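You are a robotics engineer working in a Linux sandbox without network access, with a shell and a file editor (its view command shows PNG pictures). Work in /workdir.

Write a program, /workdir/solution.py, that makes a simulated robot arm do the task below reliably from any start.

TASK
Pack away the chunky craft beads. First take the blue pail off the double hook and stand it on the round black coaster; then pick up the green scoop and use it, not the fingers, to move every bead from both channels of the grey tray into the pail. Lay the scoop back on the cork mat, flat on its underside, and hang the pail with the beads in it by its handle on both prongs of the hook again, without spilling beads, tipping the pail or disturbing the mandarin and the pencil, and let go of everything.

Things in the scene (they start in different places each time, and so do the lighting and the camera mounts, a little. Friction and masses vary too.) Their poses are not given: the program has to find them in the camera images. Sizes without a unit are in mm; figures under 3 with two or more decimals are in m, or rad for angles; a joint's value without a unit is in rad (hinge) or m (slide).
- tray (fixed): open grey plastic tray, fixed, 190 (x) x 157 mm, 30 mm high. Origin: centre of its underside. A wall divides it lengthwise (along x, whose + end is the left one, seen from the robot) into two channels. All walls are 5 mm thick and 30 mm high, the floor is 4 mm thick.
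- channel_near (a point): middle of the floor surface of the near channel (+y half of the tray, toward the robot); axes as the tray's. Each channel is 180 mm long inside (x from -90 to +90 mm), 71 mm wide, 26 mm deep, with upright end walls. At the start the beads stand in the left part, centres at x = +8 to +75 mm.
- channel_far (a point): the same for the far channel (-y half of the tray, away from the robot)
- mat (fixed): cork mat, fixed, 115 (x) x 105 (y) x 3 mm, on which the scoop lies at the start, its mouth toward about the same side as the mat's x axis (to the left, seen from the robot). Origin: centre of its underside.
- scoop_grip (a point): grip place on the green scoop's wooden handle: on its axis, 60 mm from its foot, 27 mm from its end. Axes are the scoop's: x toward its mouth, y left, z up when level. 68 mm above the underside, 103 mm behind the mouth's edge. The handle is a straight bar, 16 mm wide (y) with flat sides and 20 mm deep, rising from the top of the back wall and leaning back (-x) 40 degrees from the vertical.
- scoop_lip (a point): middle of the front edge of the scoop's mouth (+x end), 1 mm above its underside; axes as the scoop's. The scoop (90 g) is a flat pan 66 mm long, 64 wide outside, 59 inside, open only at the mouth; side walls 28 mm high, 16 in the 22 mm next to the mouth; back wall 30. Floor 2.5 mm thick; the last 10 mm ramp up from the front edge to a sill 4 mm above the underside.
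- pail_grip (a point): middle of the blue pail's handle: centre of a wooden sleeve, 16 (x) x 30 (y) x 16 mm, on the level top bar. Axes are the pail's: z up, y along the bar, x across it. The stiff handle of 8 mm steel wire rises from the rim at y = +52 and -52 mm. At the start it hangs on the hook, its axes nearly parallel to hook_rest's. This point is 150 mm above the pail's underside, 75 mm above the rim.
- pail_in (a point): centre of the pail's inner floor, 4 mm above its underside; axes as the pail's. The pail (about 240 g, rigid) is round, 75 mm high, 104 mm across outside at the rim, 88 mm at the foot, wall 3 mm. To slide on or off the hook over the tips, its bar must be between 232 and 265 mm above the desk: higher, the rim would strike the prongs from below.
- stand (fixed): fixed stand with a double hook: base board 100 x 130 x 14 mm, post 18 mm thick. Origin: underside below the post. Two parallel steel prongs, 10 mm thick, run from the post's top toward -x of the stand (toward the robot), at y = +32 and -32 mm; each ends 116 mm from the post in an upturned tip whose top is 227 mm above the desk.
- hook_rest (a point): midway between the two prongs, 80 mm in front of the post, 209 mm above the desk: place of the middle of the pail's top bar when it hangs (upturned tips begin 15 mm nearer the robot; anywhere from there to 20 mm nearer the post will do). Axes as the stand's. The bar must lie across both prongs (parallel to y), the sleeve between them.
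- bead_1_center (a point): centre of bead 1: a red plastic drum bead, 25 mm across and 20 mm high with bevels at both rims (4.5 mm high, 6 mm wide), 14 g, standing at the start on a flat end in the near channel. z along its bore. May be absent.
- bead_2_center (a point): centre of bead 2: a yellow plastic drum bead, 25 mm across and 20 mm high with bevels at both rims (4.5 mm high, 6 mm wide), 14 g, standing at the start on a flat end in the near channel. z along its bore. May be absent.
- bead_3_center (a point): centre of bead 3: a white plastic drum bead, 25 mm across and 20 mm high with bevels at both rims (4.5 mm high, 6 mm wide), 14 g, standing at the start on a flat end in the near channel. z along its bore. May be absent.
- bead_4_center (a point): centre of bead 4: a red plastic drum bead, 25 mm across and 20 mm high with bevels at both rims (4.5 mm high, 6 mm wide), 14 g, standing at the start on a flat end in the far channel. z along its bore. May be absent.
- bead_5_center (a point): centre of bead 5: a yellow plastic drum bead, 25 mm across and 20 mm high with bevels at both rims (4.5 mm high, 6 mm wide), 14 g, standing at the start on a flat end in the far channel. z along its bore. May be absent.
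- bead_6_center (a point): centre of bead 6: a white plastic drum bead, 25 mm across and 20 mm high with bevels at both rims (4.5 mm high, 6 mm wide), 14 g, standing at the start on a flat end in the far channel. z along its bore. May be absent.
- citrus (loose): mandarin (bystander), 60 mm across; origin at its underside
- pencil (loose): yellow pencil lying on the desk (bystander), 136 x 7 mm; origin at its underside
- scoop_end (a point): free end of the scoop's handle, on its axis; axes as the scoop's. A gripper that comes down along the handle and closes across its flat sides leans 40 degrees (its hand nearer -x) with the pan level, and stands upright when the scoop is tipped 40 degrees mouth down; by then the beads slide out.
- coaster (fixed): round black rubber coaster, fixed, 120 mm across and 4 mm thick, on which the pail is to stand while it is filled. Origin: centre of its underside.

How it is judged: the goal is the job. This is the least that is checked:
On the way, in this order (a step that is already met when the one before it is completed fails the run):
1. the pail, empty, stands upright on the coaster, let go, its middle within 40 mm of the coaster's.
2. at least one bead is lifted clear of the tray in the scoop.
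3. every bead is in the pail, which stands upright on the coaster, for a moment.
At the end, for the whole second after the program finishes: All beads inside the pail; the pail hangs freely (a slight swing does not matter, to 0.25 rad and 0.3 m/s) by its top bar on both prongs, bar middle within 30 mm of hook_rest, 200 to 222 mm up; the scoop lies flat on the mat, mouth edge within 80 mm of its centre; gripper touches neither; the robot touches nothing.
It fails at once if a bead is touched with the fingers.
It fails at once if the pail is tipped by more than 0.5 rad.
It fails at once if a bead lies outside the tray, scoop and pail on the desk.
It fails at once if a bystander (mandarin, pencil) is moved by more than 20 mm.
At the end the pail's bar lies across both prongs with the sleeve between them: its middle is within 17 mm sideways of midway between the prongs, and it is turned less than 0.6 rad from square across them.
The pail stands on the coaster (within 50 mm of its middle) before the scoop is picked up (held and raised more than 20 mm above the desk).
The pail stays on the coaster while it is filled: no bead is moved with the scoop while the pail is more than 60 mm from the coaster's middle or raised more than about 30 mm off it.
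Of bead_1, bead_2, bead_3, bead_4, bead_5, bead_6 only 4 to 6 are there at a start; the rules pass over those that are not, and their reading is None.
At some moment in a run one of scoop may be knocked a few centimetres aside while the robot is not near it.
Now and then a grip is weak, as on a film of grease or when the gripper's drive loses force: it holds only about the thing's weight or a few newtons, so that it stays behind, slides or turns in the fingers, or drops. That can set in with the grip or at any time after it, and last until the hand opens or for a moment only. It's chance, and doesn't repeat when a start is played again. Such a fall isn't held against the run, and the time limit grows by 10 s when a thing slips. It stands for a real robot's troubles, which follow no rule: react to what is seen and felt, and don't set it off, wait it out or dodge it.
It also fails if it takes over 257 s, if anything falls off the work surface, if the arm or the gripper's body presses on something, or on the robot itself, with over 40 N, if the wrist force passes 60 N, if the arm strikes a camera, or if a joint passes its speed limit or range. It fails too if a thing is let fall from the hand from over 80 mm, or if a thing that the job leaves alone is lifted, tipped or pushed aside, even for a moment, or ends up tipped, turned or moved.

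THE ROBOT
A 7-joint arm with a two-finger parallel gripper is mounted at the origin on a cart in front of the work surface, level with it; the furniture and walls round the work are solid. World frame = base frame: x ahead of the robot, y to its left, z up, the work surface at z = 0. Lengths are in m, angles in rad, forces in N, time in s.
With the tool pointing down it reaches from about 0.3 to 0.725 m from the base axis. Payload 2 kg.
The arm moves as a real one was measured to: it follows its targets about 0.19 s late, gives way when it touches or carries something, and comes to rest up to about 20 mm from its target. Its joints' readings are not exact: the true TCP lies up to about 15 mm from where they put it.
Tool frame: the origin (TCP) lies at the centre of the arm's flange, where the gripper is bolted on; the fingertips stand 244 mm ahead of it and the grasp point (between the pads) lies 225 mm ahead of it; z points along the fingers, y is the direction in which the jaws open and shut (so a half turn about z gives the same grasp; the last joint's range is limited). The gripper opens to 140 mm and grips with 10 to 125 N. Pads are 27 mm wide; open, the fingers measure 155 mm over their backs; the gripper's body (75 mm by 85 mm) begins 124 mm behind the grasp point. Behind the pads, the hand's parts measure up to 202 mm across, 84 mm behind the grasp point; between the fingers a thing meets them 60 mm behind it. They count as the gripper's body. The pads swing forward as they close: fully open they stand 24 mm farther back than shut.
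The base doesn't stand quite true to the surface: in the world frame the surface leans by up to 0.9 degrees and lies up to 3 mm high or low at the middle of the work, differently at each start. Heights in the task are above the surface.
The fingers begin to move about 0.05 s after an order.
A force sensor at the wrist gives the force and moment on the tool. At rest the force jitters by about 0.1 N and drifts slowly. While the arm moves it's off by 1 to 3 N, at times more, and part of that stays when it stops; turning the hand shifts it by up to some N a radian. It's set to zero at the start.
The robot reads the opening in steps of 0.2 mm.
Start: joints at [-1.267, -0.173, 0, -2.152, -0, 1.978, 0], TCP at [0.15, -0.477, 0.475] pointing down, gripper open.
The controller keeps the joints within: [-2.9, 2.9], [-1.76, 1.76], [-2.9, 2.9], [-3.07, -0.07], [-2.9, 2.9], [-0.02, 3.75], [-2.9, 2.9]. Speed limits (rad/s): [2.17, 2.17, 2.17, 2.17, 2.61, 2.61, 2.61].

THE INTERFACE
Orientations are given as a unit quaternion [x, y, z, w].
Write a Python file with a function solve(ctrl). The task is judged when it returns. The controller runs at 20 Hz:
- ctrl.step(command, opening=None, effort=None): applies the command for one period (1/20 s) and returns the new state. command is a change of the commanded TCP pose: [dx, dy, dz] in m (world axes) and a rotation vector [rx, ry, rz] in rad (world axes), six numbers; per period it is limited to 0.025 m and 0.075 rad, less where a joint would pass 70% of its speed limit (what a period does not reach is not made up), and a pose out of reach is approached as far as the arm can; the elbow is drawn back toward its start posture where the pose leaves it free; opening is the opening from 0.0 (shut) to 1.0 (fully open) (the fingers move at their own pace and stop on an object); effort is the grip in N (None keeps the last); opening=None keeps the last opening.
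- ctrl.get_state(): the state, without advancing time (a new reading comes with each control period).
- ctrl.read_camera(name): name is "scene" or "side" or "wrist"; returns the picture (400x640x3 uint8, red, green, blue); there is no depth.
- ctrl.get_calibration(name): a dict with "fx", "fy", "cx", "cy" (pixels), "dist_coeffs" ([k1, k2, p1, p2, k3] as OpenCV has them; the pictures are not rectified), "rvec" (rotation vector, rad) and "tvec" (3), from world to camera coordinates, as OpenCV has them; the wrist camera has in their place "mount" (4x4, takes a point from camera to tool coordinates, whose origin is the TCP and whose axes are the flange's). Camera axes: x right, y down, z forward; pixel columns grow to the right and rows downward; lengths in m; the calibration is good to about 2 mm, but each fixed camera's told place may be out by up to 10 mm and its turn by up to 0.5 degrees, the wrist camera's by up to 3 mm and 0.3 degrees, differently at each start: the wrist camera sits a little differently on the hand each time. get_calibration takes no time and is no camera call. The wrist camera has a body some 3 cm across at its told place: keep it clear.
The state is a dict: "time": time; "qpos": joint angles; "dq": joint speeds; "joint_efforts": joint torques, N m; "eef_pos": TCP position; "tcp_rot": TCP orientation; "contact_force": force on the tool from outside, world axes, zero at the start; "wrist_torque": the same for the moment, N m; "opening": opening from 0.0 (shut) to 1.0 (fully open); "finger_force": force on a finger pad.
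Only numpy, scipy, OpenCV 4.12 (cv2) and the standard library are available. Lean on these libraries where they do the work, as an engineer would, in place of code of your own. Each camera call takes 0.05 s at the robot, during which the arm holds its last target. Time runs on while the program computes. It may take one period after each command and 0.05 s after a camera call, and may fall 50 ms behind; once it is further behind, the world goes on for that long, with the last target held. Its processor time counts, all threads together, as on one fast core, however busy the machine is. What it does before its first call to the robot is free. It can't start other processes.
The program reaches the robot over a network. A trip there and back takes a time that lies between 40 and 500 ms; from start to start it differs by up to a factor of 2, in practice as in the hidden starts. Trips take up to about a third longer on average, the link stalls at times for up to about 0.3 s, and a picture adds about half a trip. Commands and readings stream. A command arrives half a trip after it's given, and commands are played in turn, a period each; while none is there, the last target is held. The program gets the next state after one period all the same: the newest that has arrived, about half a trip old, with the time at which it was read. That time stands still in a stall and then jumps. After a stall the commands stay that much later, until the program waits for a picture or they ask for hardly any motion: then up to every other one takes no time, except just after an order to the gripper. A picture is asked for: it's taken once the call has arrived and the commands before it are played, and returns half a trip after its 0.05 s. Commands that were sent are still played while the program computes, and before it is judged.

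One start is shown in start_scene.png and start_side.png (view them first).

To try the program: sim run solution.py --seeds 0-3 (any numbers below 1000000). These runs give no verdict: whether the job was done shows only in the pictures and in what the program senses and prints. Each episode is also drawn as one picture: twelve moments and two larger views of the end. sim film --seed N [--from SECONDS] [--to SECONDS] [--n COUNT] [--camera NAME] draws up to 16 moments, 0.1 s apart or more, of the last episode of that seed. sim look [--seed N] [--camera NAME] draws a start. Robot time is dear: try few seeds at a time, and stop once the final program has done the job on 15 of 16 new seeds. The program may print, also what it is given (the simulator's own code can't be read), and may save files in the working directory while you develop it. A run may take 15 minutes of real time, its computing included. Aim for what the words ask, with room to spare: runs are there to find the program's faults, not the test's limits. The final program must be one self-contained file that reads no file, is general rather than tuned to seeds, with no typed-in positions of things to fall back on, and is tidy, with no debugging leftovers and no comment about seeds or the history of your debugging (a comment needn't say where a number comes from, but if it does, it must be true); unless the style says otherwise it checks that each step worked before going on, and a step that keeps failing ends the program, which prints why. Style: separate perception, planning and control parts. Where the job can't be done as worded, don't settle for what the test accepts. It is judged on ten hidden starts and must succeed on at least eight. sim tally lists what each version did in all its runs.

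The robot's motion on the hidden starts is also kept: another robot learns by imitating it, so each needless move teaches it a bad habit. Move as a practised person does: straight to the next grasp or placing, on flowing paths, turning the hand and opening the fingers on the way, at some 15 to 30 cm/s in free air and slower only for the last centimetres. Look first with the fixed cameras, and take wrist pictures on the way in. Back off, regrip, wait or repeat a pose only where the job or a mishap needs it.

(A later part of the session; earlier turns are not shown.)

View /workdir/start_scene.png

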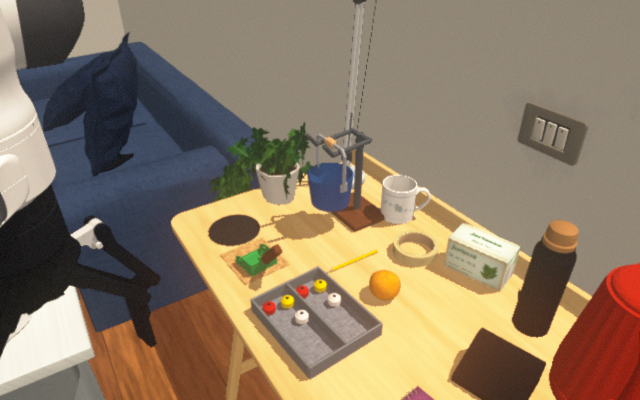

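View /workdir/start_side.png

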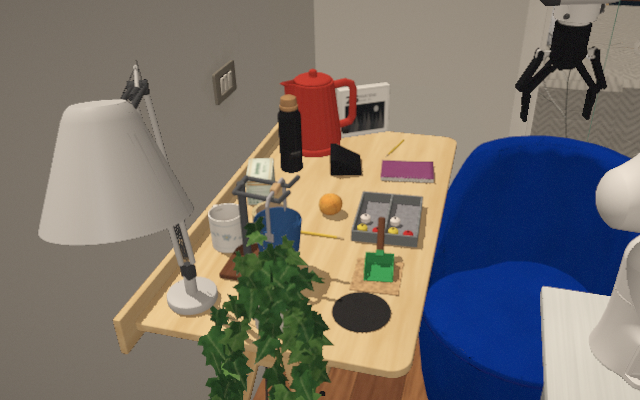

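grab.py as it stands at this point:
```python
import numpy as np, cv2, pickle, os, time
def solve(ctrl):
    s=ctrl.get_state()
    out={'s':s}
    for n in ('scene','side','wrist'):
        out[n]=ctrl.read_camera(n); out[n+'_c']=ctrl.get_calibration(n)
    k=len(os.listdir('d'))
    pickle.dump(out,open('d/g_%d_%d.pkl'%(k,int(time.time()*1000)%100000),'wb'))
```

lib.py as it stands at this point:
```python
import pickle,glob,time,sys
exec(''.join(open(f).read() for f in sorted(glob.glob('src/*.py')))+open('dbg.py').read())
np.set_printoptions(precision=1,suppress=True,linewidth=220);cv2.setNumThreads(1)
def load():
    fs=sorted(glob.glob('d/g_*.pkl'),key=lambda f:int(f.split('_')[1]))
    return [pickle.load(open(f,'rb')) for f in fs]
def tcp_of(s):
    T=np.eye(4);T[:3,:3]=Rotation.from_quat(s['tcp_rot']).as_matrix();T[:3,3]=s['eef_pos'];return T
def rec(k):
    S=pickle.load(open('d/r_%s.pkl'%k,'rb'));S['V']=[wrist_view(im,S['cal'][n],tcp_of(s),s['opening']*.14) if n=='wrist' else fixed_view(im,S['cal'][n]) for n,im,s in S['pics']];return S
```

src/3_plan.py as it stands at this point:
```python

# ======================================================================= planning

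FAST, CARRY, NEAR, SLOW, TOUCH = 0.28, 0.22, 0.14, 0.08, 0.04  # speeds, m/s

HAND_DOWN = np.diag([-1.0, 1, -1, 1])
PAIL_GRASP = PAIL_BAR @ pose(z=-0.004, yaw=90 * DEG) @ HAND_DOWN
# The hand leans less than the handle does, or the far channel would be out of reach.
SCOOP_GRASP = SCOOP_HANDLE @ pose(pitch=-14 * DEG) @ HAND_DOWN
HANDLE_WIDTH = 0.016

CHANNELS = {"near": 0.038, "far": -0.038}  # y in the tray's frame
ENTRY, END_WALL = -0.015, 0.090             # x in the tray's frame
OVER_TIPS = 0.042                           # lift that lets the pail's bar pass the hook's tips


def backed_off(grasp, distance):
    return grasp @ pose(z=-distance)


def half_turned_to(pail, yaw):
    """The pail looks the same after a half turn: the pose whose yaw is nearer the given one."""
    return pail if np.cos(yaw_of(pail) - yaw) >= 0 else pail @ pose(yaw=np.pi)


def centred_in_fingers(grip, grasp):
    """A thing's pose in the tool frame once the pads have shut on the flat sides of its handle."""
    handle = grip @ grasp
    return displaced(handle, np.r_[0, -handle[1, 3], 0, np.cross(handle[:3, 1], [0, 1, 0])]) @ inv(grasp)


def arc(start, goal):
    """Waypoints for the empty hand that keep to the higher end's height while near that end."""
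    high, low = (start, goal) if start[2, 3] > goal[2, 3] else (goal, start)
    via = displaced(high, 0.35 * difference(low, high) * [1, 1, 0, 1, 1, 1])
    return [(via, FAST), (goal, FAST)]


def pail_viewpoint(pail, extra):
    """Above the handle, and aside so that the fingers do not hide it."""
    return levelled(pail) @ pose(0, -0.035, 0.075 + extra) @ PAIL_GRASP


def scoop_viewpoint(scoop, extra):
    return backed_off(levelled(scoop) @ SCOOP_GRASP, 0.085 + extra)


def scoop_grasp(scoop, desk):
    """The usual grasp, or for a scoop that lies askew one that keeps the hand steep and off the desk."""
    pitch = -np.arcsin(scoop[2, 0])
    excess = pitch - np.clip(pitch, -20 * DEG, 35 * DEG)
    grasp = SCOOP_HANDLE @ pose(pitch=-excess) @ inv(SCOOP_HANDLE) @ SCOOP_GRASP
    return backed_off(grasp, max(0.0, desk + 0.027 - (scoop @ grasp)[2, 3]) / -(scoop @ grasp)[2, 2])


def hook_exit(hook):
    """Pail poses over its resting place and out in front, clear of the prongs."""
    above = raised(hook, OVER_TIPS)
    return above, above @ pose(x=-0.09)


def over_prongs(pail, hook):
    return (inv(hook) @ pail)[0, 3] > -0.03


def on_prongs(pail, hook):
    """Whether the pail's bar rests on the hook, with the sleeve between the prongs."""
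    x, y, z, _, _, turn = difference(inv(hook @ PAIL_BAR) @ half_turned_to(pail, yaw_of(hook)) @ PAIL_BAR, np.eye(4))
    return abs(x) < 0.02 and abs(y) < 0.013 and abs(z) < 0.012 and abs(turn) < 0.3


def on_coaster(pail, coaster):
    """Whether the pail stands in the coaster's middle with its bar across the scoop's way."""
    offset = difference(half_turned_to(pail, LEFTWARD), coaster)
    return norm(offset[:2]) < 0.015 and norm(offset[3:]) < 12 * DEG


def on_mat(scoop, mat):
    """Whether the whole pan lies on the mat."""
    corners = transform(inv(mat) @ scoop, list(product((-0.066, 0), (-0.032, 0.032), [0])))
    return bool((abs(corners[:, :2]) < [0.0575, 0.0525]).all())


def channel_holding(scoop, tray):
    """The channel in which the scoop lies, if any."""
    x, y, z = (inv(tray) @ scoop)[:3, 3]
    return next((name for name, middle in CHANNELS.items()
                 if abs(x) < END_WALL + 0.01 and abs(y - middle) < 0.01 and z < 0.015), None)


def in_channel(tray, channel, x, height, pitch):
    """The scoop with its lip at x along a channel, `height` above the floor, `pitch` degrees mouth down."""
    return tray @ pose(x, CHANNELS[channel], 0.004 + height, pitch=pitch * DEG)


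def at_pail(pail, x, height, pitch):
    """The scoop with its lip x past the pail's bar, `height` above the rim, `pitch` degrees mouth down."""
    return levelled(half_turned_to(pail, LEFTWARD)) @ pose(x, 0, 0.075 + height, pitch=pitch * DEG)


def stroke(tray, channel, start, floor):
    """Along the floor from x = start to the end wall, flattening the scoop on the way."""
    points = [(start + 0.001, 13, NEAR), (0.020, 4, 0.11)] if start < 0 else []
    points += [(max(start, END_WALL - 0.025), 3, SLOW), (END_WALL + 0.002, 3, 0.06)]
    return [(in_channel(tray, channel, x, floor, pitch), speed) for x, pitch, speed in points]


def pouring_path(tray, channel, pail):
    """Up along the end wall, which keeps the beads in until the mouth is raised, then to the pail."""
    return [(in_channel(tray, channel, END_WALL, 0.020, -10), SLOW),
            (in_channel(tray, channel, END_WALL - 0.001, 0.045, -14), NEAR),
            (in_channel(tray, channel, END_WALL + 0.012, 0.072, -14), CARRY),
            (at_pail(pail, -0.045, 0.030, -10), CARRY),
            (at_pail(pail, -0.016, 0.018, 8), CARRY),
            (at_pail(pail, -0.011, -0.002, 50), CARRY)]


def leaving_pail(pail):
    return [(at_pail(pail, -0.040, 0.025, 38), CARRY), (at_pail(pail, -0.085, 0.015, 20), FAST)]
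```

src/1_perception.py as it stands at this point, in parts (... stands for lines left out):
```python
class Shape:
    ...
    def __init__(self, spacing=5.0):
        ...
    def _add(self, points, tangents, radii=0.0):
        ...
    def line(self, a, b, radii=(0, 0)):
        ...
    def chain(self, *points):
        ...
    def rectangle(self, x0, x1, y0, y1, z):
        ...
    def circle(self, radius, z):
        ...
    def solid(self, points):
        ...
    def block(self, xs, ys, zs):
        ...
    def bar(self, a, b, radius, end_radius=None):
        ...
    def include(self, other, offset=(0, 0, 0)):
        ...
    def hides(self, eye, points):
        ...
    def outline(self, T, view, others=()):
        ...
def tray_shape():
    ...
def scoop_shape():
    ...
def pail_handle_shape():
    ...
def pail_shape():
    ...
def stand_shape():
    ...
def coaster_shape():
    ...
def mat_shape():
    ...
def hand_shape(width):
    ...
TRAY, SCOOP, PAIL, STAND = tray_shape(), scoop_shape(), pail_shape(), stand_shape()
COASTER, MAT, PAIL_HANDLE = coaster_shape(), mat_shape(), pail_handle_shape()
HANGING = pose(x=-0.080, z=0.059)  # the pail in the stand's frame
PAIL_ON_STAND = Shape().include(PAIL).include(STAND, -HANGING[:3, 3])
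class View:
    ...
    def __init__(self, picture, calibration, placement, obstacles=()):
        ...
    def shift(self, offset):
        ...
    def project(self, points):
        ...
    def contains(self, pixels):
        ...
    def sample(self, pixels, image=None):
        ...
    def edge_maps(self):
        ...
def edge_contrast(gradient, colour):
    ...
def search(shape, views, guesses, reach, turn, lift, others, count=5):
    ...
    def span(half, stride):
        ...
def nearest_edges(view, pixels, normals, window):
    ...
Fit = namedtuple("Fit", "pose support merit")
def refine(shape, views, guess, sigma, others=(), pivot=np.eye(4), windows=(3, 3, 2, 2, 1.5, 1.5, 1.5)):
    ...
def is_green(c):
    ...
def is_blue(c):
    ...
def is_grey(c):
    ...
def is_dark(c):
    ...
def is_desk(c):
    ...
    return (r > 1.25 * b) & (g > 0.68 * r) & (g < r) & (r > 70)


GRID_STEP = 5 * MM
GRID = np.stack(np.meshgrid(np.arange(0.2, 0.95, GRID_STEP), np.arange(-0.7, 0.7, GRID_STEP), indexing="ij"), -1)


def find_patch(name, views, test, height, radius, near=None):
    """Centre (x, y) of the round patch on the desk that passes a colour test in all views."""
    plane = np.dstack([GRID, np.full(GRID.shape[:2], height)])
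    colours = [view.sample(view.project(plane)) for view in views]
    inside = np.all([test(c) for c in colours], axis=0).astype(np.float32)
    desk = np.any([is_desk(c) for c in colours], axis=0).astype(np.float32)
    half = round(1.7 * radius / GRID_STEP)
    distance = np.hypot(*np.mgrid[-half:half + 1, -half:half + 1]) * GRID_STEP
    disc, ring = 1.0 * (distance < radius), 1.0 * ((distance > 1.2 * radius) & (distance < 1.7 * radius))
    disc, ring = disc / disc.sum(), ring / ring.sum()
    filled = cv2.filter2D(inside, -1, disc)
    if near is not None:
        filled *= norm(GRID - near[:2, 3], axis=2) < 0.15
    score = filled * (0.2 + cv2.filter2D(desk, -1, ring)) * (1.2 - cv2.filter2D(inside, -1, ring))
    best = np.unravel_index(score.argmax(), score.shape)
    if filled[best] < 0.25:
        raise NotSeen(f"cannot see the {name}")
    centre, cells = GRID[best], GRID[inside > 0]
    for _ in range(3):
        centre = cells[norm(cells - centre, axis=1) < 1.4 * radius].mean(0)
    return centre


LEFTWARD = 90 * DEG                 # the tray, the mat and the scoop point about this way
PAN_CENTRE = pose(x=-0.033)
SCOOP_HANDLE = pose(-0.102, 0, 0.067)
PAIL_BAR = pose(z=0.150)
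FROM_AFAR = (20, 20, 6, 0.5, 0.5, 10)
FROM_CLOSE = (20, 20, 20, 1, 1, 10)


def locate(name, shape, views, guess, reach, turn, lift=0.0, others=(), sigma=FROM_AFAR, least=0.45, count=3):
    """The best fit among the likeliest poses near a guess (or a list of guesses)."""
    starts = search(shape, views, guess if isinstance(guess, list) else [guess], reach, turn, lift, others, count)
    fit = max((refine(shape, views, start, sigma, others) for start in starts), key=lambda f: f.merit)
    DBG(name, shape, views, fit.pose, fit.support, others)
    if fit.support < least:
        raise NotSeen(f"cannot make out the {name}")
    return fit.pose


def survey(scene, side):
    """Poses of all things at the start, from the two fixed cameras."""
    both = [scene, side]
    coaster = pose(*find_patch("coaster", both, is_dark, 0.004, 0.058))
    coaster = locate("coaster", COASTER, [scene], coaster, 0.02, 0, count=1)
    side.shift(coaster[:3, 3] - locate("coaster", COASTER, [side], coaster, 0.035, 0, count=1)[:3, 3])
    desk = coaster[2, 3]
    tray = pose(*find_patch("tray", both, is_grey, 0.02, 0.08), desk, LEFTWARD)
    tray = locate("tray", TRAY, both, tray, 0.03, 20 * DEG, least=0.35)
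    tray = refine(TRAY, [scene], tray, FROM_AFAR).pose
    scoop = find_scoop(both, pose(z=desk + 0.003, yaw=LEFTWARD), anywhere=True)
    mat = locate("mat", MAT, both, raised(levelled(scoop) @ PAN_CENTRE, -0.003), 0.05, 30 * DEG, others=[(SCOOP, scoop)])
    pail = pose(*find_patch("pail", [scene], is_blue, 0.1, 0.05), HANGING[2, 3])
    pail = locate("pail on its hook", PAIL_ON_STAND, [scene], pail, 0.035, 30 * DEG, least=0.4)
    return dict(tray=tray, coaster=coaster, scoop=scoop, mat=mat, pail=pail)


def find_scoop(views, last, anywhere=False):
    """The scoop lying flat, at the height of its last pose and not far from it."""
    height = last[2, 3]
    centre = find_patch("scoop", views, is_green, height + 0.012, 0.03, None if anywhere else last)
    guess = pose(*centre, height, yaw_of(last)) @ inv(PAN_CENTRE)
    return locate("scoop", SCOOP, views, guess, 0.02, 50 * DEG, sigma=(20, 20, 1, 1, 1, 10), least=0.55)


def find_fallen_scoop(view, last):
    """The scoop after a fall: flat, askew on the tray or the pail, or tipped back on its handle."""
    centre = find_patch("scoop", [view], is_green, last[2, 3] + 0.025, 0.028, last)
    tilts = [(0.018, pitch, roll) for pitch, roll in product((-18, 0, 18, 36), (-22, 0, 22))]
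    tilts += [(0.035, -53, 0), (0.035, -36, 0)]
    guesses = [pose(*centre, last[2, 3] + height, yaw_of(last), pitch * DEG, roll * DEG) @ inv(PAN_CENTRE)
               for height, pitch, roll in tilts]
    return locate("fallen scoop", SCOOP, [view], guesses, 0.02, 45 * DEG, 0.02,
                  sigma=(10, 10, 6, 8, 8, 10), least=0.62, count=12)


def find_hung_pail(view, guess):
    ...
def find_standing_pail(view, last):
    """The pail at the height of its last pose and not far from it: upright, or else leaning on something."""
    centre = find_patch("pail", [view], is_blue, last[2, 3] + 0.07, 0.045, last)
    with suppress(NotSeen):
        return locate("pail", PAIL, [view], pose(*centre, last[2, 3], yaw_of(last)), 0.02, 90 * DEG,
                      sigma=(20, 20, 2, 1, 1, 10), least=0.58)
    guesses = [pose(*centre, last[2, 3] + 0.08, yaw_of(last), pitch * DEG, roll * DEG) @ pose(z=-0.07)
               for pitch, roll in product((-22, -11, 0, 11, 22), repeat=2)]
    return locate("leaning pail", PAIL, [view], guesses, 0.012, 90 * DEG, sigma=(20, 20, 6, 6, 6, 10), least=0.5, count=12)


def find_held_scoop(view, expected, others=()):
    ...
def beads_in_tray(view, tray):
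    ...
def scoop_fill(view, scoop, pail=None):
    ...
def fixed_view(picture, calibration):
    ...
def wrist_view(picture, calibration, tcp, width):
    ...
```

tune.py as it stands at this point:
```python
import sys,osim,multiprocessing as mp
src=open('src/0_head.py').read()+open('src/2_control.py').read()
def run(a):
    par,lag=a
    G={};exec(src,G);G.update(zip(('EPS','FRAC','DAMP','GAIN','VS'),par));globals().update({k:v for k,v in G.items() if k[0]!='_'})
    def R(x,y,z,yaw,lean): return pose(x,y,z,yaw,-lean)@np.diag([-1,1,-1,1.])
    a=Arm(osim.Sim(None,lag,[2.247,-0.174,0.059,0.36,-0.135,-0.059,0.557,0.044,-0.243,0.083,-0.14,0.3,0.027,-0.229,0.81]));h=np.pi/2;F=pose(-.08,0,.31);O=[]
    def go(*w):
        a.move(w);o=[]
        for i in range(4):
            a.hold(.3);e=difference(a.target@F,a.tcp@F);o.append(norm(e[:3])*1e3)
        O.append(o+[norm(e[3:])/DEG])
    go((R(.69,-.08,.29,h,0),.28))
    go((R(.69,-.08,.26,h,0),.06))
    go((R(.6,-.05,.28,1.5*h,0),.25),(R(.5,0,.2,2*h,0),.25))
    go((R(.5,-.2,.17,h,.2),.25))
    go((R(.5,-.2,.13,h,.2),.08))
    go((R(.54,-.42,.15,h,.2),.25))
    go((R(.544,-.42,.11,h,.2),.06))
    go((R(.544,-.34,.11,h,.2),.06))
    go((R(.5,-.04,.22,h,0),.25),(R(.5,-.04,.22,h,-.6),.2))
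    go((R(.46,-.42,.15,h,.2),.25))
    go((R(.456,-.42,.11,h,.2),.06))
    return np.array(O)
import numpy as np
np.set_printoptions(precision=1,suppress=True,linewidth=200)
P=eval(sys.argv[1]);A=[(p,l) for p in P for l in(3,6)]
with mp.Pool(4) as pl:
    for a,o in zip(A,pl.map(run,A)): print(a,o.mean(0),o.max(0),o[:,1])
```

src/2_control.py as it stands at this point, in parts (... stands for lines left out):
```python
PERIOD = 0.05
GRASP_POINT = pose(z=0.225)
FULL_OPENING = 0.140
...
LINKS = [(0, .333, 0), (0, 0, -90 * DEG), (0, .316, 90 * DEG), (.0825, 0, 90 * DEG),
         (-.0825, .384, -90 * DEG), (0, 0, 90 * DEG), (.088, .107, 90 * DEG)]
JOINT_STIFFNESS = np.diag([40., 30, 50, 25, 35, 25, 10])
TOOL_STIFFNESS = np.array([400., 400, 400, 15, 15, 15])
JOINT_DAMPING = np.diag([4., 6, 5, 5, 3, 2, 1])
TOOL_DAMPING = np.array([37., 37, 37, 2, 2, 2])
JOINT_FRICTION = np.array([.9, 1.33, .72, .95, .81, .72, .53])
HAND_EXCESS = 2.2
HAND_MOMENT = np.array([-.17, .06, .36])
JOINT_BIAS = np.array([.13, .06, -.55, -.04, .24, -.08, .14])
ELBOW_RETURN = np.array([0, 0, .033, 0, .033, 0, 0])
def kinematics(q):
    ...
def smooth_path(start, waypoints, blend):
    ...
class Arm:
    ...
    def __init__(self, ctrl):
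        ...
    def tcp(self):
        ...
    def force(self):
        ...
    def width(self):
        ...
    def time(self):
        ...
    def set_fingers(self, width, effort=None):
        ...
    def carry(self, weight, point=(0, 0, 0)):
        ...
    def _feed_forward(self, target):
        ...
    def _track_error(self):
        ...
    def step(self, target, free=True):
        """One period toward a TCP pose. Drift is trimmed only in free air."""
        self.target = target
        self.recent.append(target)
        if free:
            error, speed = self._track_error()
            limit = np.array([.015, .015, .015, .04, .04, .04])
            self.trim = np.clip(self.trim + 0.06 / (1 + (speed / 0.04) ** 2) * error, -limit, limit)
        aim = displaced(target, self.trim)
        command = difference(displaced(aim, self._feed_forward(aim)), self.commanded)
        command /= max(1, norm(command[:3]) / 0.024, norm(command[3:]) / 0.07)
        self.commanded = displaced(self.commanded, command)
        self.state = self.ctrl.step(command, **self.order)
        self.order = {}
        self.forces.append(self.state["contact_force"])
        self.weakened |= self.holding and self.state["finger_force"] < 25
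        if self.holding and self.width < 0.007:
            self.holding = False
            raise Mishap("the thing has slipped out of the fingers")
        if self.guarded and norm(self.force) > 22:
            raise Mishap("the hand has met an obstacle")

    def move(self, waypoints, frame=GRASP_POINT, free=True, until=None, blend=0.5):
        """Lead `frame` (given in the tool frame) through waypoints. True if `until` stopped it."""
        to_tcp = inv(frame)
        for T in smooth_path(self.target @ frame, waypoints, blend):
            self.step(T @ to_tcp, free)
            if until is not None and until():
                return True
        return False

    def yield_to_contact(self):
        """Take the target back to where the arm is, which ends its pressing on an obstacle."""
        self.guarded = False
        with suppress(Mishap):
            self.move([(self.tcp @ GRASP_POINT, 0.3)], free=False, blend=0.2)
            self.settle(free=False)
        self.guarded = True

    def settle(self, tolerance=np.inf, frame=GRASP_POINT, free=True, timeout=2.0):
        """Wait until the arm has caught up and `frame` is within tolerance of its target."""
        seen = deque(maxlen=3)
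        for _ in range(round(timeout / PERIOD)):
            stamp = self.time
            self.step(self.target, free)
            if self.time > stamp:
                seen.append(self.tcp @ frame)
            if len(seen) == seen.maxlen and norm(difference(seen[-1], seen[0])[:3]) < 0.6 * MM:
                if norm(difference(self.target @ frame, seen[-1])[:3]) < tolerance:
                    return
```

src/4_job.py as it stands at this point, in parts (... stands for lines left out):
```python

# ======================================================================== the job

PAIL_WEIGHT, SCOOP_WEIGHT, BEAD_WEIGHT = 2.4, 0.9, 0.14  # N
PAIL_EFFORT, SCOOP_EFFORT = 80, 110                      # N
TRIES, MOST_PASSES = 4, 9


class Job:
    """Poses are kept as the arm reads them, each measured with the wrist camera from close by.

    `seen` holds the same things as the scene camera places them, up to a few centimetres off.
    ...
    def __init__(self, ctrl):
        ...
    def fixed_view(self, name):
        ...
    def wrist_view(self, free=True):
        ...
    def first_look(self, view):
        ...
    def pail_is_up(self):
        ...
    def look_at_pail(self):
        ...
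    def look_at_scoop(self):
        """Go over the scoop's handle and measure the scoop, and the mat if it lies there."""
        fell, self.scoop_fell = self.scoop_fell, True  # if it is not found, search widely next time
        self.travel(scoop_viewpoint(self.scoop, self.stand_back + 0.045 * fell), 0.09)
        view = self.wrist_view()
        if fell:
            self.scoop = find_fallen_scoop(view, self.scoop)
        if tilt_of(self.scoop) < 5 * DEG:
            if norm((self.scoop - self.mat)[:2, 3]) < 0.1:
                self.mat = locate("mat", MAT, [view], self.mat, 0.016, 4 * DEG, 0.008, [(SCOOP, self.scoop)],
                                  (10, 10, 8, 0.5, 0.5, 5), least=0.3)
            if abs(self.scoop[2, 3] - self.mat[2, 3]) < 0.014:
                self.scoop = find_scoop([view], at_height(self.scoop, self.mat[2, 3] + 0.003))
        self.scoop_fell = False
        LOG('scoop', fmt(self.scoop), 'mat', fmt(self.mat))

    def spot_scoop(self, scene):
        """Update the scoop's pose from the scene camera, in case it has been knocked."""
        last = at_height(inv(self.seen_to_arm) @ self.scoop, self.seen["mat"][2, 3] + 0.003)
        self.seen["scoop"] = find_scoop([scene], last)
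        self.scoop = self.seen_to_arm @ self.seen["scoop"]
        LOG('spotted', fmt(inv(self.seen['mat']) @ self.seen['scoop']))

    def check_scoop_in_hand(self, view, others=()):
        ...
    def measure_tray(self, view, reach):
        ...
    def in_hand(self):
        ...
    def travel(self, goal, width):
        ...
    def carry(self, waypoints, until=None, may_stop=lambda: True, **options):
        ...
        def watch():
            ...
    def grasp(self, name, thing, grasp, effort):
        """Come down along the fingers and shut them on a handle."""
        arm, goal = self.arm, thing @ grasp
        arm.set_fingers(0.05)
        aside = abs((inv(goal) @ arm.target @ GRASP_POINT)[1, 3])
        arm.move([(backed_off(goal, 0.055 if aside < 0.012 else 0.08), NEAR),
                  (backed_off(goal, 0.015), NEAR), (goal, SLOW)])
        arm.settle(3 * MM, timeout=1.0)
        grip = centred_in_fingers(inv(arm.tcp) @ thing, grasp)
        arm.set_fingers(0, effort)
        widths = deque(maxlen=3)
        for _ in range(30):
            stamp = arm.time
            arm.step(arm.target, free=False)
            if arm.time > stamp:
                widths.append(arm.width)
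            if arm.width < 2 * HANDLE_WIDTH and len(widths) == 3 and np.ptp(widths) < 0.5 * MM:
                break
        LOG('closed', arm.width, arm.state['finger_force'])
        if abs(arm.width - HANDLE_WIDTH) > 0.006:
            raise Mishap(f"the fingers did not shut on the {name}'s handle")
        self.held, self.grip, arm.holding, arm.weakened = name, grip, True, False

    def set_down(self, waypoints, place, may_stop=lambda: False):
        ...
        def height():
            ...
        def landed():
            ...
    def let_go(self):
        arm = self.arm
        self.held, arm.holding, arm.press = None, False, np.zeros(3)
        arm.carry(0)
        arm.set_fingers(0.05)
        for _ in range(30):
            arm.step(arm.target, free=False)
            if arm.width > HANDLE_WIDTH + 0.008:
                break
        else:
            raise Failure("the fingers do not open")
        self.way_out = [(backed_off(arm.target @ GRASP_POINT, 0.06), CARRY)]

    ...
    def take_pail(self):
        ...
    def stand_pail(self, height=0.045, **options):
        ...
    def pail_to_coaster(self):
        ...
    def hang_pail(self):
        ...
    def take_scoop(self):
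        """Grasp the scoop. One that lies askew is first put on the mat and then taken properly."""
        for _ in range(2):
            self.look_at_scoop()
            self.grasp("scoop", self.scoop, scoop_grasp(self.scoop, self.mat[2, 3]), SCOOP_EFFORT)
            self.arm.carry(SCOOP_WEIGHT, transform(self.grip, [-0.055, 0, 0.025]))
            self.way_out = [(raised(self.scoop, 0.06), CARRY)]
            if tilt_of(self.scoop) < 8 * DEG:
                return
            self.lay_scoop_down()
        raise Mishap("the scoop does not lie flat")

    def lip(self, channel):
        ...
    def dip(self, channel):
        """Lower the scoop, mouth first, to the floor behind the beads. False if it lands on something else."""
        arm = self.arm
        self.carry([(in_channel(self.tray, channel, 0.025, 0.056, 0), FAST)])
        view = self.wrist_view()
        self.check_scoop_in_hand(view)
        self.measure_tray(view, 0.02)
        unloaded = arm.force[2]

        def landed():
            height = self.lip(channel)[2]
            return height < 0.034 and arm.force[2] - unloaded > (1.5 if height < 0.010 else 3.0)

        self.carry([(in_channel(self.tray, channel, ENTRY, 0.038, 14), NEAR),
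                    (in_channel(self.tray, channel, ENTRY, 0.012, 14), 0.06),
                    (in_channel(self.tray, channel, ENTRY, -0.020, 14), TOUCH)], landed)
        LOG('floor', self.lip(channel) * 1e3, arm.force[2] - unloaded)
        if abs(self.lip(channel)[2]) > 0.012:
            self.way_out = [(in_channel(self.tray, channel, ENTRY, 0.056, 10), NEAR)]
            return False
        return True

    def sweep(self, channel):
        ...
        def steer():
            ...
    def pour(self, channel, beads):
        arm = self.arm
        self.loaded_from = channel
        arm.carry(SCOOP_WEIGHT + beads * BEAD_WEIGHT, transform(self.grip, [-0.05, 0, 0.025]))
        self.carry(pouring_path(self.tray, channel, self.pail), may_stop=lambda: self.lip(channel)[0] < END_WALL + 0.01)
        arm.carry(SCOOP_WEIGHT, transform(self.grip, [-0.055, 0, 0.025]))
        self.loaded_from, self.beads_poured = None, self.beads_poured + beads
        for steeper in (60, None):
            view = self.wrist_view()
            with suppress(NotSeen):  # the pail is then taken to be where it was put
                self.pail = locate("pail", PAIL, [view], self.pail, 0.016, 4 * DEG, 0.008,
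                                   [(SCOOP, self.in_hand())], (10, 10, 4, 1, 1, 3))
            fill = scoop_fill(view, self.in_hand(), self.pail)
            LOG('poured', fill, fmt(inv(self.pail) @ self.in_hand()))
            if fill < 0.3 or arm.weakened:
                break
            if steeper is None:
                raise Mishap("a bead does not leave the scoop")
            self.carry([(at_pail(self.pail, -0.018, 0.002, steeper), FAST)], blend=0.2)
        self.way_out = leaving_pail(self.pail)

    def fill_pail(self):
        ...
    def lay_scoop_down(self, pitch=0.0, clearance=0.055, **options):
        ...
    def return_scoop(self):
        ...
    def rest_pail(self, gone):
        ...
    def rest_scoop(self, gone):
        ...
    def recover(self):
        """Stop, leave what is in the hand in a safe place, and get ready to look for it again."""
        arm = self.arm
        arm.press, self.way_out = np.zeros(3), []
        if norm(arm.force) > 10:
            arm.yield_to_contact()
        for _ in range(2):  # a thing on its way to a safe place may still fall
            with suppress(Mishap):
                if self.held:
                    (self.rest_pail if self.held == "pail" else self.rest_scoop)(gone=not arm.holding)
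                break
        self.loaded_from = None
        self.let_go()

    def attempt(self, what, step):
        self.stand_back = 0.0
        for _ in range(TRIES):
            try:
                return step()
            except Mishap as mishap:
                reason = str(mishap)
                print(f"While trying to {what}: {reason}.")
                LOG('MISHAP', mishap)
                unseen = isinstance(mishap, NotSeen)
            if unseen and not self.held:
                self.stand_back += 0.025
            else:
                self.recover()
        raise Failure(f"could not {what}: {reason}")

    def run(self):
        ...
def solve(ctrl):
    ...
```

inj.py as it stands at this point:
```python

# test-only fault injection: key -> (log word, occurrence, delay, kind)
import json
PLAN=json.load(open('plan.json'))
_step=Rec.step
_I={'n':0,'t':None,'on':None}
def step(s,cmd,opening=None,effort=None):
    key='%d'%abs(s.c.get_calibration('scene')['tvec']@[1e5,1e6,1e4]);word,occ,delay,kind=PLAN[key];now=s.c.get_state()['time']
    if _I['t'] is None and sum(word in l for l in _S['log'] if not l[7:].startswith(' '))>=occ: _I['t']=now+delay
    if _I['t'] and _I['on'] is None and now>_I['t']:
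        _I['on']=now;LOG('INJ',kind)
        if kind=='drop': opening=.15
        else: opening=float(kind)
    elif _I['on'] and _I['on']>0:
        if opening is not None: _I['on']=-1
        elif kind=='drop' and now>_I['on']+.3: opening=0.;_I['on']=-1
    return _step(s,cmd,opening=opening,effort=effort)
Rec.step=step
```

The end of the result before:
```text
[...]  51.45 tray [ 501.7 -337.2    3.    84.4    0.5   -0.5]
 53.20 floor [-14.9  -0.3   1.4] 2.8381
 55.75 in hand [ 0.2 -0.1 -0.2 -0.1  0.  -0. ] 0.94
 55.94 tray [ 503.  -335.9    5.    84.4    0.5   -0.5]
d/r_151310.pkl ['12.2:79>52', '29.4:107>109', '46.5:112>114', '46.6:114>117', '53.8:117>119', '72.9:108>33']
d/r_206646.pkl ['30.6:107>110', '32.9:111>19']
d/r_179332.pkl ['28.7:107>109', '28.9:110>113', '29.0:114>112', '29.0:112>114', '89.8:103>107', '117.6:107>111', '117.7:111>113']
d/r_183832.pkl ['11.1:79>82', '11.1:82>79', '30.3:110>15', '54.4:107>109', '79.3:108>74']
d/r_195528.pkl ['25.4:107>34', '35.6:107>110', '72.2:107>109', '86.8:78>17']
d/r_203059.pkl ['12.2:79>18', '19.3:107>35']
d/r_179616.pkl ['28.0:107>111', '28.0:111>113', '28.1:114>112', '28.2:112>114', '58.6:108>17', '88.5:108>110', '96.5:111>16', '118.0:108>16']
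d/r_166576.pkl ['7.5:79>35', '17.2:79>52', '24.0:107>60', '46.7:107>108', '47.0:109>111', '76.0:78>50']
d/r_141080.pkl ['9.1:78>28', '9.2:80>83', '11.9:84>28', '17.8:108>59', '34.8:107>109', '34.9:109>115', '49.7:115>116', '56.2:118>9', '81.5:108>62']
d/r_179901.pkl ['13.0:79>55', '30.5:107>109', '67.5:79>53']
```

```bash
cd /workdir; python3 - <<'E'
def rep(a,b):
    global s
    assert s.count(a)==1,(s.count(a),a)
    s=s.replace(a,b)
s=open('src/3_plan.py').read()
a=s.index("def on_mat(");b=s.index("def channel_holding");onmat=s[a:b];s=s[:a]+s[b:]
open('src/3_plan.py','w').write(s)
s=open('src/1_perception.py').read()
rep('''sigma=FROM_AFAR, least=0.45, count=3):''','''sigma=FROM_AFAR,
           least=0.45, count=4, pivot=np.eye(4)):''')
rep("refine(shape, views, start, sigma, others) for","refine(shape, views, start, sigma, others, pivot) for")
a=s.index("def find_scoop(");b=s.index("def find_fallen_scoop")
s=s[:a]+onmat+'''def find_scoop(views, last, mat=None, anywhere=False):
    """The scoop lying on its underside, at the height of its last pose and not far from it.

    Given the mat, it may also lie aslant on the mat's edge.
    """
    height = last[2, 3]
    centre = find_patch("scoop", views, is_green, height + 0.012, 0.03, None if anywhere else last)
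    guess = pose(*centre, height, yaw_of(last)) @ inv(PAN_CENTRE)
    flat = locate("scoop", SCOOP, views, guess, 0.02, 50 * DEG, sigma=(20, 20, 1, 1, 1, 10), least=0.4)
    if mat is None or on_mat(flat, mat):
        return flat
    heel = at_height(levelled(flat) @ PAN_HEEL, height - 0.002)
    guesses = [heel @ pose(pitch=pitch * DEG) @ inv(PAN_HEEL) for pitch in (2, -2, -6, -10)]
    return locate("scoop", SCOOP, views, guesses, 0.008, 5 * DEG, sigma=(20, 20, 1, 2, 3, 10), count=8, pivot=PAN_HEEL)


'''+s[b:]
rep("PAN_CENTRE = pose(x=-0.033)","PAN_CENTRE, PAN_HEEL = pose(x=-0.033), pose(x=-0.066)")
rep("tilts += [(0.035, -53, 0), (0.035, -36, 0)]","tilts += [(0.035, -53, 0), (0.035, -36, 0), (0.032, 0, -90), (0.032, 0, 90)]")
rep("flat, askew on the tray or the pail, or tipped back on its handle.","flat, askew on the tray or the pail, tipped back or on its side.")
rep("sigma=(20, 20, 2, 1, 1, 10), least=0.58)","sigma=(20, 20, 2, 1, 1, 10), least=0.58, count=8)")
open('src/1_perception.py','w').write(s)

s=open('src/2_control.py').read()
rep('self.state["finger_force"] < 25','self.state["finger_force"] < 45')
open('src/2_control.py','w').write(s)

s=open('src/4_job.py').read()
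rep('''        fell, self.scoop_fell = self.scoop_fell, True  # if it is not found, search widely next time
''','''        fell = self.scoop_fell or tilt_of(self.scoop) > LYING_FLAT
        self.scoop_fell = True  # so that the next look searches widely, should this one fail
''')
rep('''            self.scoop = find_fallen_scoop(view, self.scoop)
        if tilt_of(self.scoop) < 5 * DEG:
            if norm((self.scoop - self.mat)[:2, 3]) < 0.1:
                self.mat = locate("mat", MAT, [view], self.mat, 0.016, 4 * DEG, 0.008, [(SCOOP, self.scoop)],
                                  (10, 10, 8, 0.5, 0.5, 5), least=0.3)
            if abs(self.scoop[2, 3] - self.mat[2, 3]) < 0.014:
                self.scoop = find_scoop([view], at_height(self.scoop, self.mat[2, 3] + 0.003))
''','''            self.scoop = find_fallen_scoop(view, at_height(self.scoop, self.mat[2, 3] + 0.003))
        if abs(self.scoop[2, 1]) > np.sin(40 * DEG):
            raise Failure("the scoop has fallen on its side, where its handle cannot be grasped")
        if tilt_of(self.scoop) <= LYING_FLAT and self.scoop[2, 3] < self.mat[2, 3] + 0.02:
            near_mat = norm((self.scoop - self.mat)[:2, 3]) < 0.11
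            if near_mat:
                with suppress(NotSeen):  # the mat is then taken to be where the fixed cameras put it
                    self.mat = locate("mat", MAT, [view], self.mat, 0.016, 4 * DEG, 0.008, [(SCOOP, self.scoop)],
                                      (10, 10, 8, 0.5, 0.5, 5))
            self.scoop = find_scoop([view], at_height(self.scoop, self.mat[2, 3] + 0.003), self.mat if near_mat else None)
''')
rep('''find_scoop([scene], last)
        self.scoop = self.seen_to_arm @ self.seen["scoop"]''','''find_scoop([scene], last, self.seen["mat"])
        self.scoop = self.seen_to_arm @ levelled(self.seen["scoop"])''')
rep("if tilt_of(self.scoop) < 8 * DEG:","if tilt_of(self.scoop) <= LYING_FLAT:")
rep("TRIES, MOST_PASSES = 4, 9","LYING_FLAT = 12 * DEG                                    # the most that the mat's edge tilts the scoop\nTRIES, MOST_PASSES = 4, 9")
rep('''        arm.move([(backed_off(goal, 0.055 if aside < 0.012 else 0.08), NEAR),
                  (backed_off(goal, 0.015), NEAR), (goal, SLOW)])
        arm.settle(3 * MM, timeout=1.0)
''','''        unloaded = arm.force

        def blocked():
            return norm(arm.force - unloaded) > 8

        if arm.move([(backed_off(goal, 0.055 if aside < 0.012 else 0.08), NEAR), (backed_off(goal, 0.015), NEAR),
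                     (goal, SLOW)], until=blocked) or arm.settle(3 * MM, timeout=1.0, until=blocked):
            arm.yield_to_contact()
            if norm(difference(goal, arm.tcp @ GRASP_POINT)[:3]) > 0.018:
                raise Mishap(f"something is in the way of the {name}'s handle")
''')
rep('''            fill = scoop_fill(view, self.in_hand(), self.pail)
''','''            fill = scoop_fill(view, find_held_scoop(view, self.in_hand(), [(PAIL_HANDLE, self.pail)]).pose, self.pail)
''')
rep('''        arm.set_fingers(0.05)
        for _ in range(30):
            arm.step(arm.target, free=False)
            if arm.width > HANDLE_WIDTH + 0.008:''','''        arm.set_fingers(0.05)
        for _ in range(30):
            with suppress(Mishap):  # opening the fingers ends any pressing
                arm.step(arm.target, free=False)
            if arm.width > HANDLE_WIDTH + 0.008:''')
rep('''                    (self.rest_pail if self.held == "pail" else self.rest_scoop)(gone=not arm.holding)
                break
''','''                    (self.rest_pail if self.held == "pail" else self.rest_scoop)(gone=not arm.holding)
                break
            if norm(arm.force) > 10:
                arm.yield_to_contact()
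                break
''')
rep('''                unseen = isinstance(mishap, NotSeen)''','''                unseen = isinstance(mishap, NotSeen)''')
open('src/4_job.py','w').write(s)
s=open('src/2_control.py').read()
rep('''    def settle(self, tolerance=np.inf, frame=GRASP_POINT, free=True, timeout=2.0):
        """Wait until the arm has caught up and `frame` is within tolerance of its target."""''','''    def settle(self, tolerance=np.inf, free=True, timeout=2.0, until=None):
        """Wait until the grasp point is at rest within tolerance of its target. True if `until` ended it."""''')
a=s.index("            if self.time > stamp:")
s=s[:a]+'''            if until is not None and until():
                return True
            if self.time > stamp:
                seen.append((self.tcp @ GRASP_POINT)[:3, 3])
            if (len(seen) == seen.maxlen and norm(seen[-1] - seen[0]) < 0.6 * MM
                    and norm((self.target @ GRASP_POINT)[:3, 3] - seen[-1]) < tolerance):
                break
        return False
'''
open('src/2_control.py','w').write(s)
s=open('inj.py').read()
rep("        elif kind=='drop'","        elif kind!='drop' and now>_I['on']+.4 and s.c.get_state()['finger_force']<.01: opening=0.;_I['on']=-1\n        elif kind=='drop'")
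open('inj.py','w').write(s)
E
rm d/g_*; sim run grab.py --seeds 100-147 | tail -1; cat > p8.py <<'E'
from lib import *
import multiprocessing as mp
D=load()
def f(i):
    d=D[i];n=len(FITS);v=fixed_view(d['scene'],d['scene_c'])
    try: w=survey(v,fixed_view(d['side'],d['side_c']))
    except Mishap as e: return i,str(e)
    return i,np.r_[[x[4]*100 for x in FITS[n:]],np.concatenate([fmt(w[k])[[0,1,3]] for k in('tray','scoop','mat','pail')]),fmt(w['coaster'])[:2],fmt(inv(w['mat'])@w['scoop'])[[0,1,3]],fmt(w['pail'])[2]]
R=mp.Pool(4).map(f,range(len(D)));print([r for r in R if isinstance(r[1],str)]);A=np.array([r[1] for r in R if not isinstance(r[1],str)])
print(A.min(0).round(),A.max(0).round(),A.argmin(0),sep='\n')
E
OMP_NUM_THREADS=1 python3 p8.py
```

```text
48 run
[(2, 'cannot make out the coaster'), (10, 'cannot make out the scoop'), (11, 'cannot make out the scoop'), (21, 'cannot make out the scoop'), (36, 'cannot make out the coaster'), (42, 'cannot make out the coaster')]
[  90.   73.   58.   79.   57.   55.  488. -327.   83.  468.  -97.   70.  469. -120.   79.  696. -120.  -15.  490.    0.   21.  -18.  -13.   49.]
[  96.   96.   76.   96.   94.   77.  522. -288.   99.  535.  -42.  118.  538.  -77.  106.  726.  -43.    4.  557.   51.   46.   16.   15.   64.]
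[31  8 15 15  7 14 26 32 24 15 41 35 15  9 10 14 41  4 26 15 41 41 41  6]
```

```bash
cd /workdir; cat > p9.py <<'E'
from lib import *
D=load();ims=[]
for i in eval(sys.argv[1]):
    d=D[i];V=[fixed_view(d[n],d[n+'_c']) for n in('scene','side')];row=[]
    for v,t in zip(V*2,(is_dark,is_dark,is_green,is_green)):
        c=v.sample(v.project(np.dstack([GRID,np.full(GRID.shape[:2],.008)])))[20:130,60:200];m=t(c);c=c.astype(np.uint8);c2=c.copy();c2[m]=(255,0,255)
        row.append(cv2.resize(c2 if 1 else c,None,fx=2,fy=2,interpolation=0))
    row+=[cv2.resize(d['scene'][150:350,130:400],(297,220)),cv2.resize(d['side'][180:380,200:470],(297,220))]
    ims.append(np.hstack(row))
cv2.imwrite('pics/z.png',np.vstack(ims)[:,:,::-1])
E
python3 p9.py 2,10,11,21,36,42
```

View /workdir/pics/z.png

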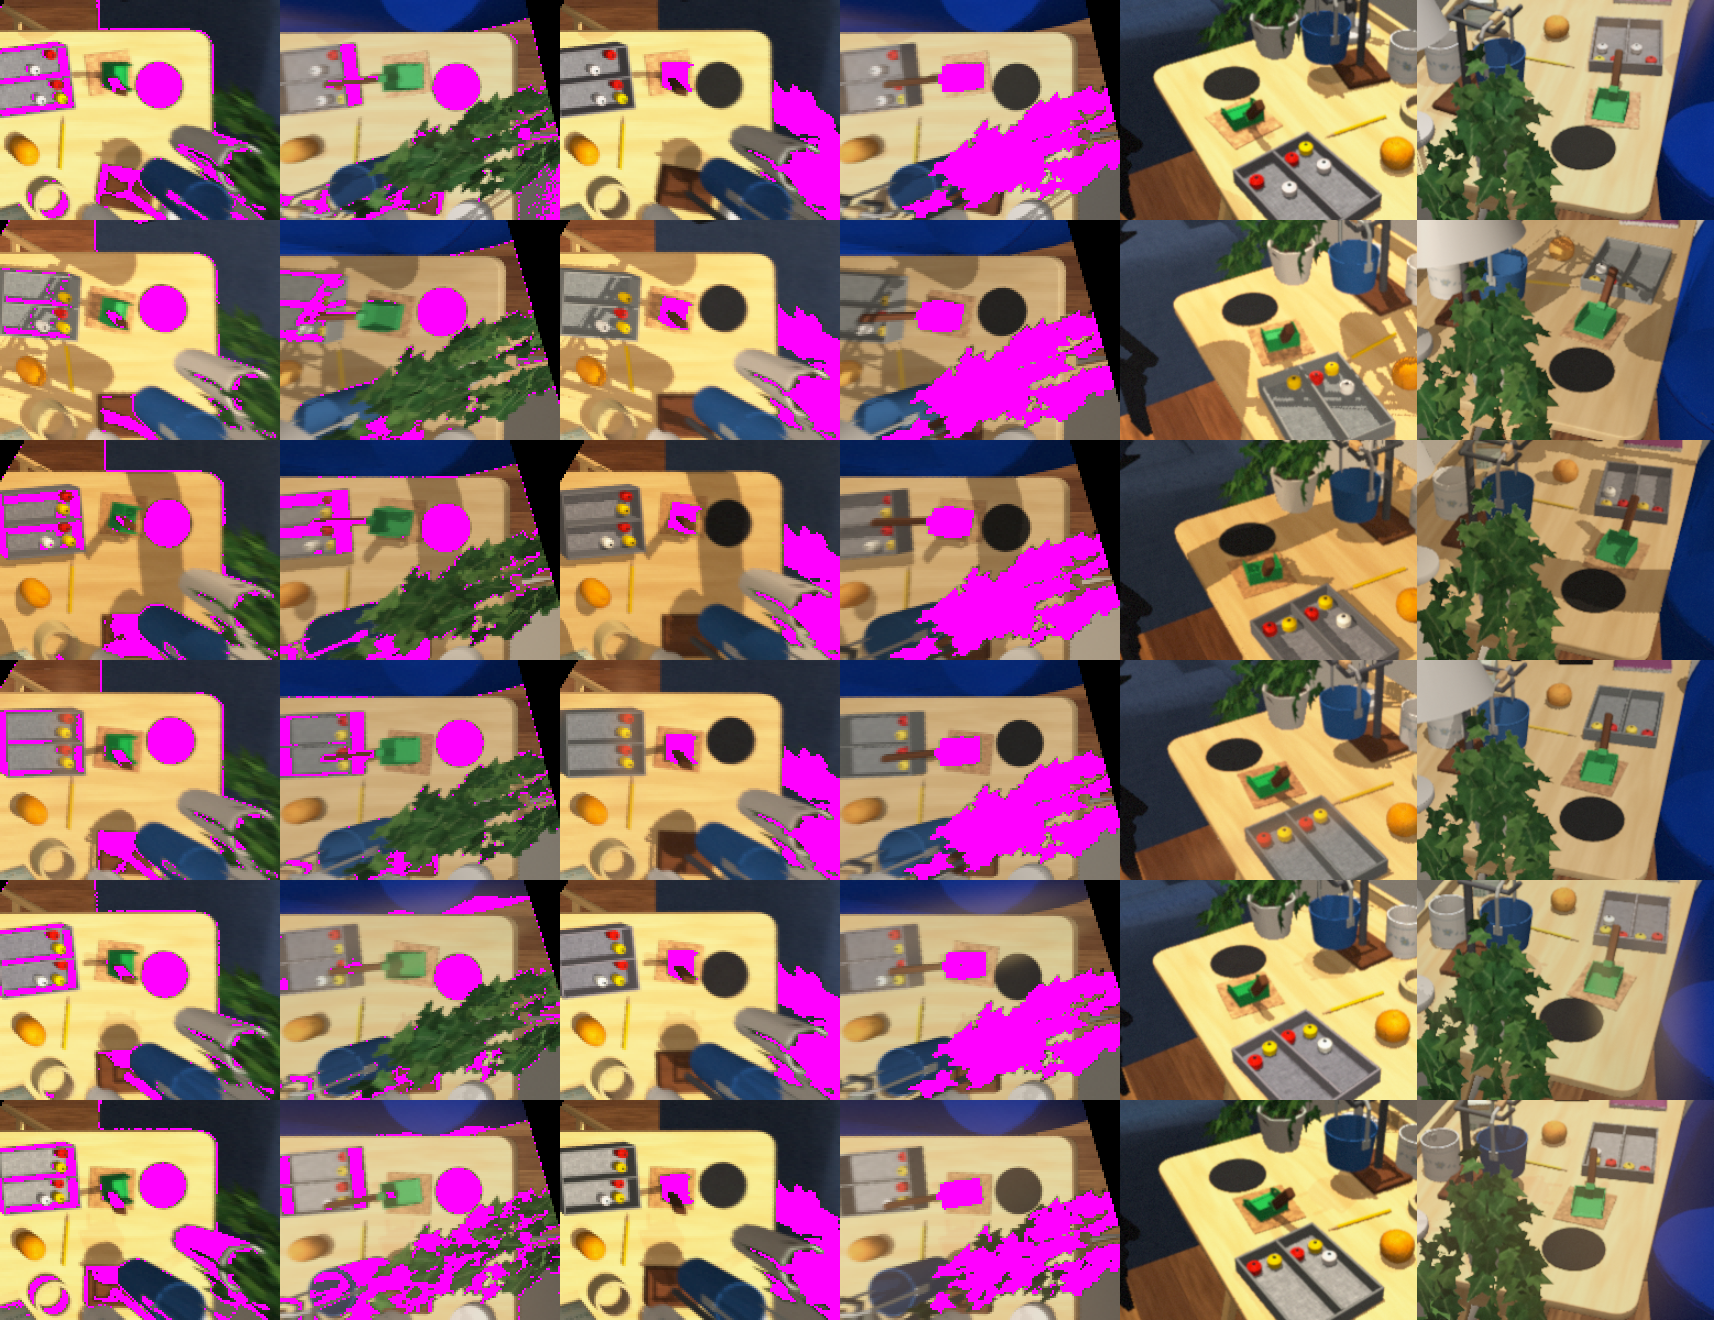

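```bash
cd /workdir; python3 - <<'E'
def rep(a,b,n=1):
    global s
    assert s.count(a)==n,(s.count(a),a)
    s=s.replace(a,b)
s=open('src/1_perception.py').read()
a=s.index("def find_patch(");b=s.index("LEFTWARD = ")
s=s[:a]+'''def find_patches(name, views, test, height, radius, near=None):
    """Centres (x, y) of the likeliest round patches on the desk that pass a colour test in all views."""
    plane = np.dstack([GRID, np.full(GRID.shape[:2], height)])
    colours = [view.sample(view.project(plane)) for view in views]
    inside = np.all([test(c) for c in colours], axis=0).astype(np.float32)
    desk = np.mean([is_desk(c) for c in colours], axis=0).astype(np.float32)
    half = round(1.7 * radius / GRID_STEP)
    distance = np.hypot(*np.mgrid[-half:half + 1, -half:half + 1]) * GRID_STEP
    disc, ring = 1.0 * (distance < radius), 1.0 * ((distance > 1.2 * radius) & (distance < 1.7 * radius))
    disc, ring = disc / disc.sum(), ring / ring.sum()
    filled = cv2.filter2D(inside, -1, disc)
    if near is not None:
        filled *= norm(GRID - near[:2, 3], axis=2) < 0.15
    score = filled * (filled > 0.2) * (0.1 + cv2.filter2D(desk, -1, ring)) * (1.2 - cv2.filter2D(inside, -1, ring))
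    centres, cells, best = [], GRID[inside > 0], score.max()
    while len(centres) < 4 and score.max() > 0.4 * best > 0:
        centre = GRID[np.unravel_index(score.argmax(), score.shape)]
        score[norm(GRID - centre, axis=2) < 2 * radius] = 0
        for _ in range(3):
            centre = cells[norm(cells - centre, axis=1) < 1.4 * radius].mean(0)
        centres.append(centre)
    if not centres:
        raise NotSeen(f"cannot see the {name}")
    return centres


'''+s[b:]
rep('''pose(*find_patch("coaster", both, is_dark, 0.004, 0.058))''','''[pose(*xy) for xy in find_patches("coaster", both, is_dark, 0.004, 0.058)]''')
rep('''pose(*find_patch("tray", both, is_grey, 0.02, 0.08), desk, LEFTWARD)''','''[pose(*xy, desk, LEFTWARD) for xy in find_patches("tray", both, is_grey, 0.02, 0.08)]''')
rep('''pose(*find_patch("pail", [scene], is_blue, 0.1, 0.05), HANGING[2, 3])''','''[pose(*xy, HANGING[2, 3]) for xy in find_patches("pail", [scene], is_blue, 0.1, 0.05)]''')
rep('''    centre = find_patch("scoop", views, is_green, height + 0.012, 0.03, None if anywhere else last)
    guess = pose(*centre, height, yaw_of(last)) @ inv(PAN_CENTRE)
    flat = locate("scoop", SCOOP, views, guess,''','''    centres = find_patches("scoop", views, is_green, height + 0.012, 0.03, None if anywhere else last)
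    guesses = [pose(*xy, height, yaw_of(last)) @ inv(PAN_CENTRE) for xy in centres]
    flat = locate("scoop", SCOOP, views, guesses,''')
rep('''find_patch("scoop", [view], is_green, last[2, 3] + 0.025, 0.028, last)''','''find_patches("scoop", [view], is_green, last[2, 3] + 0.025, 0.028, last)[0]''')
rep('''find_patch("pail", [view], is_blue, last[2, 3] + 0.07, 0.045, last)''','''find_patches("pail", [view], is_blue, last[2, 3] + 0.07, 0.045, last)[0]''')
rep("coaster, 0.02, 0, count=1)","coaster, 0.02, 0, least=0.6)")
open('src/1_perception.py','w').write(s)
E
sed -i 's/    try: w=survey/    t=time.process_time()\n    try: w=survey/; s/fmt(w\[.pail.\])\[2\]\]/fmt(w["pail"])[2],(time.process_time()-t)*100]/' p8.py; OMP_NUM_THREADS=1 python3 p8.py; sim run grab.py --seeds 148-207 | tail -1; OMP_NUM_THREADS=1 python3 p8.py
```

```text
[]
[  90.   73.   55.   79.   57.   54.  488. -330.   83.  468.  -97.   70.  469. -121.   79.  696. -120.  -15.  490.    0.   21.  -18.  -13.   46.   87.]
[  96.   96.   76.   96.   94.   77.  522. -288.   99.  535.  -42.  118.  538.  -76.  106.  726.  -43.    4.  558.   51.   46.   16.   15.   65.  151.]
[35  9 10 18  8 17 30  2 28 18 47 40 18 12 13 17 47  5 30 18 47 47 47 42 27]
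60 run
[(82, 'cannot make out the mat'), (91, 'cannot make out the pail on its hook')]
[  77.   73.   52.   79.   47.   54.  488. -333.   81.  468.  -97.   67.  469. -123.   79.  696. -123.  -16.  490.   -0.   21.  -20.  -15.   46.  101.]
[  96.   96.   76.   96.   94.   77.  522. -288.  100.  546.  -40.  118.  540.  -76.  106.  731.  -36.    4.  558.   52.   47.   16.   15.   65.  173.]
[ 74   9  86  18  86  17  30  75  61  65  47  94  18  93  95  17  70  96  30  66  47 105  79  42  46]
```

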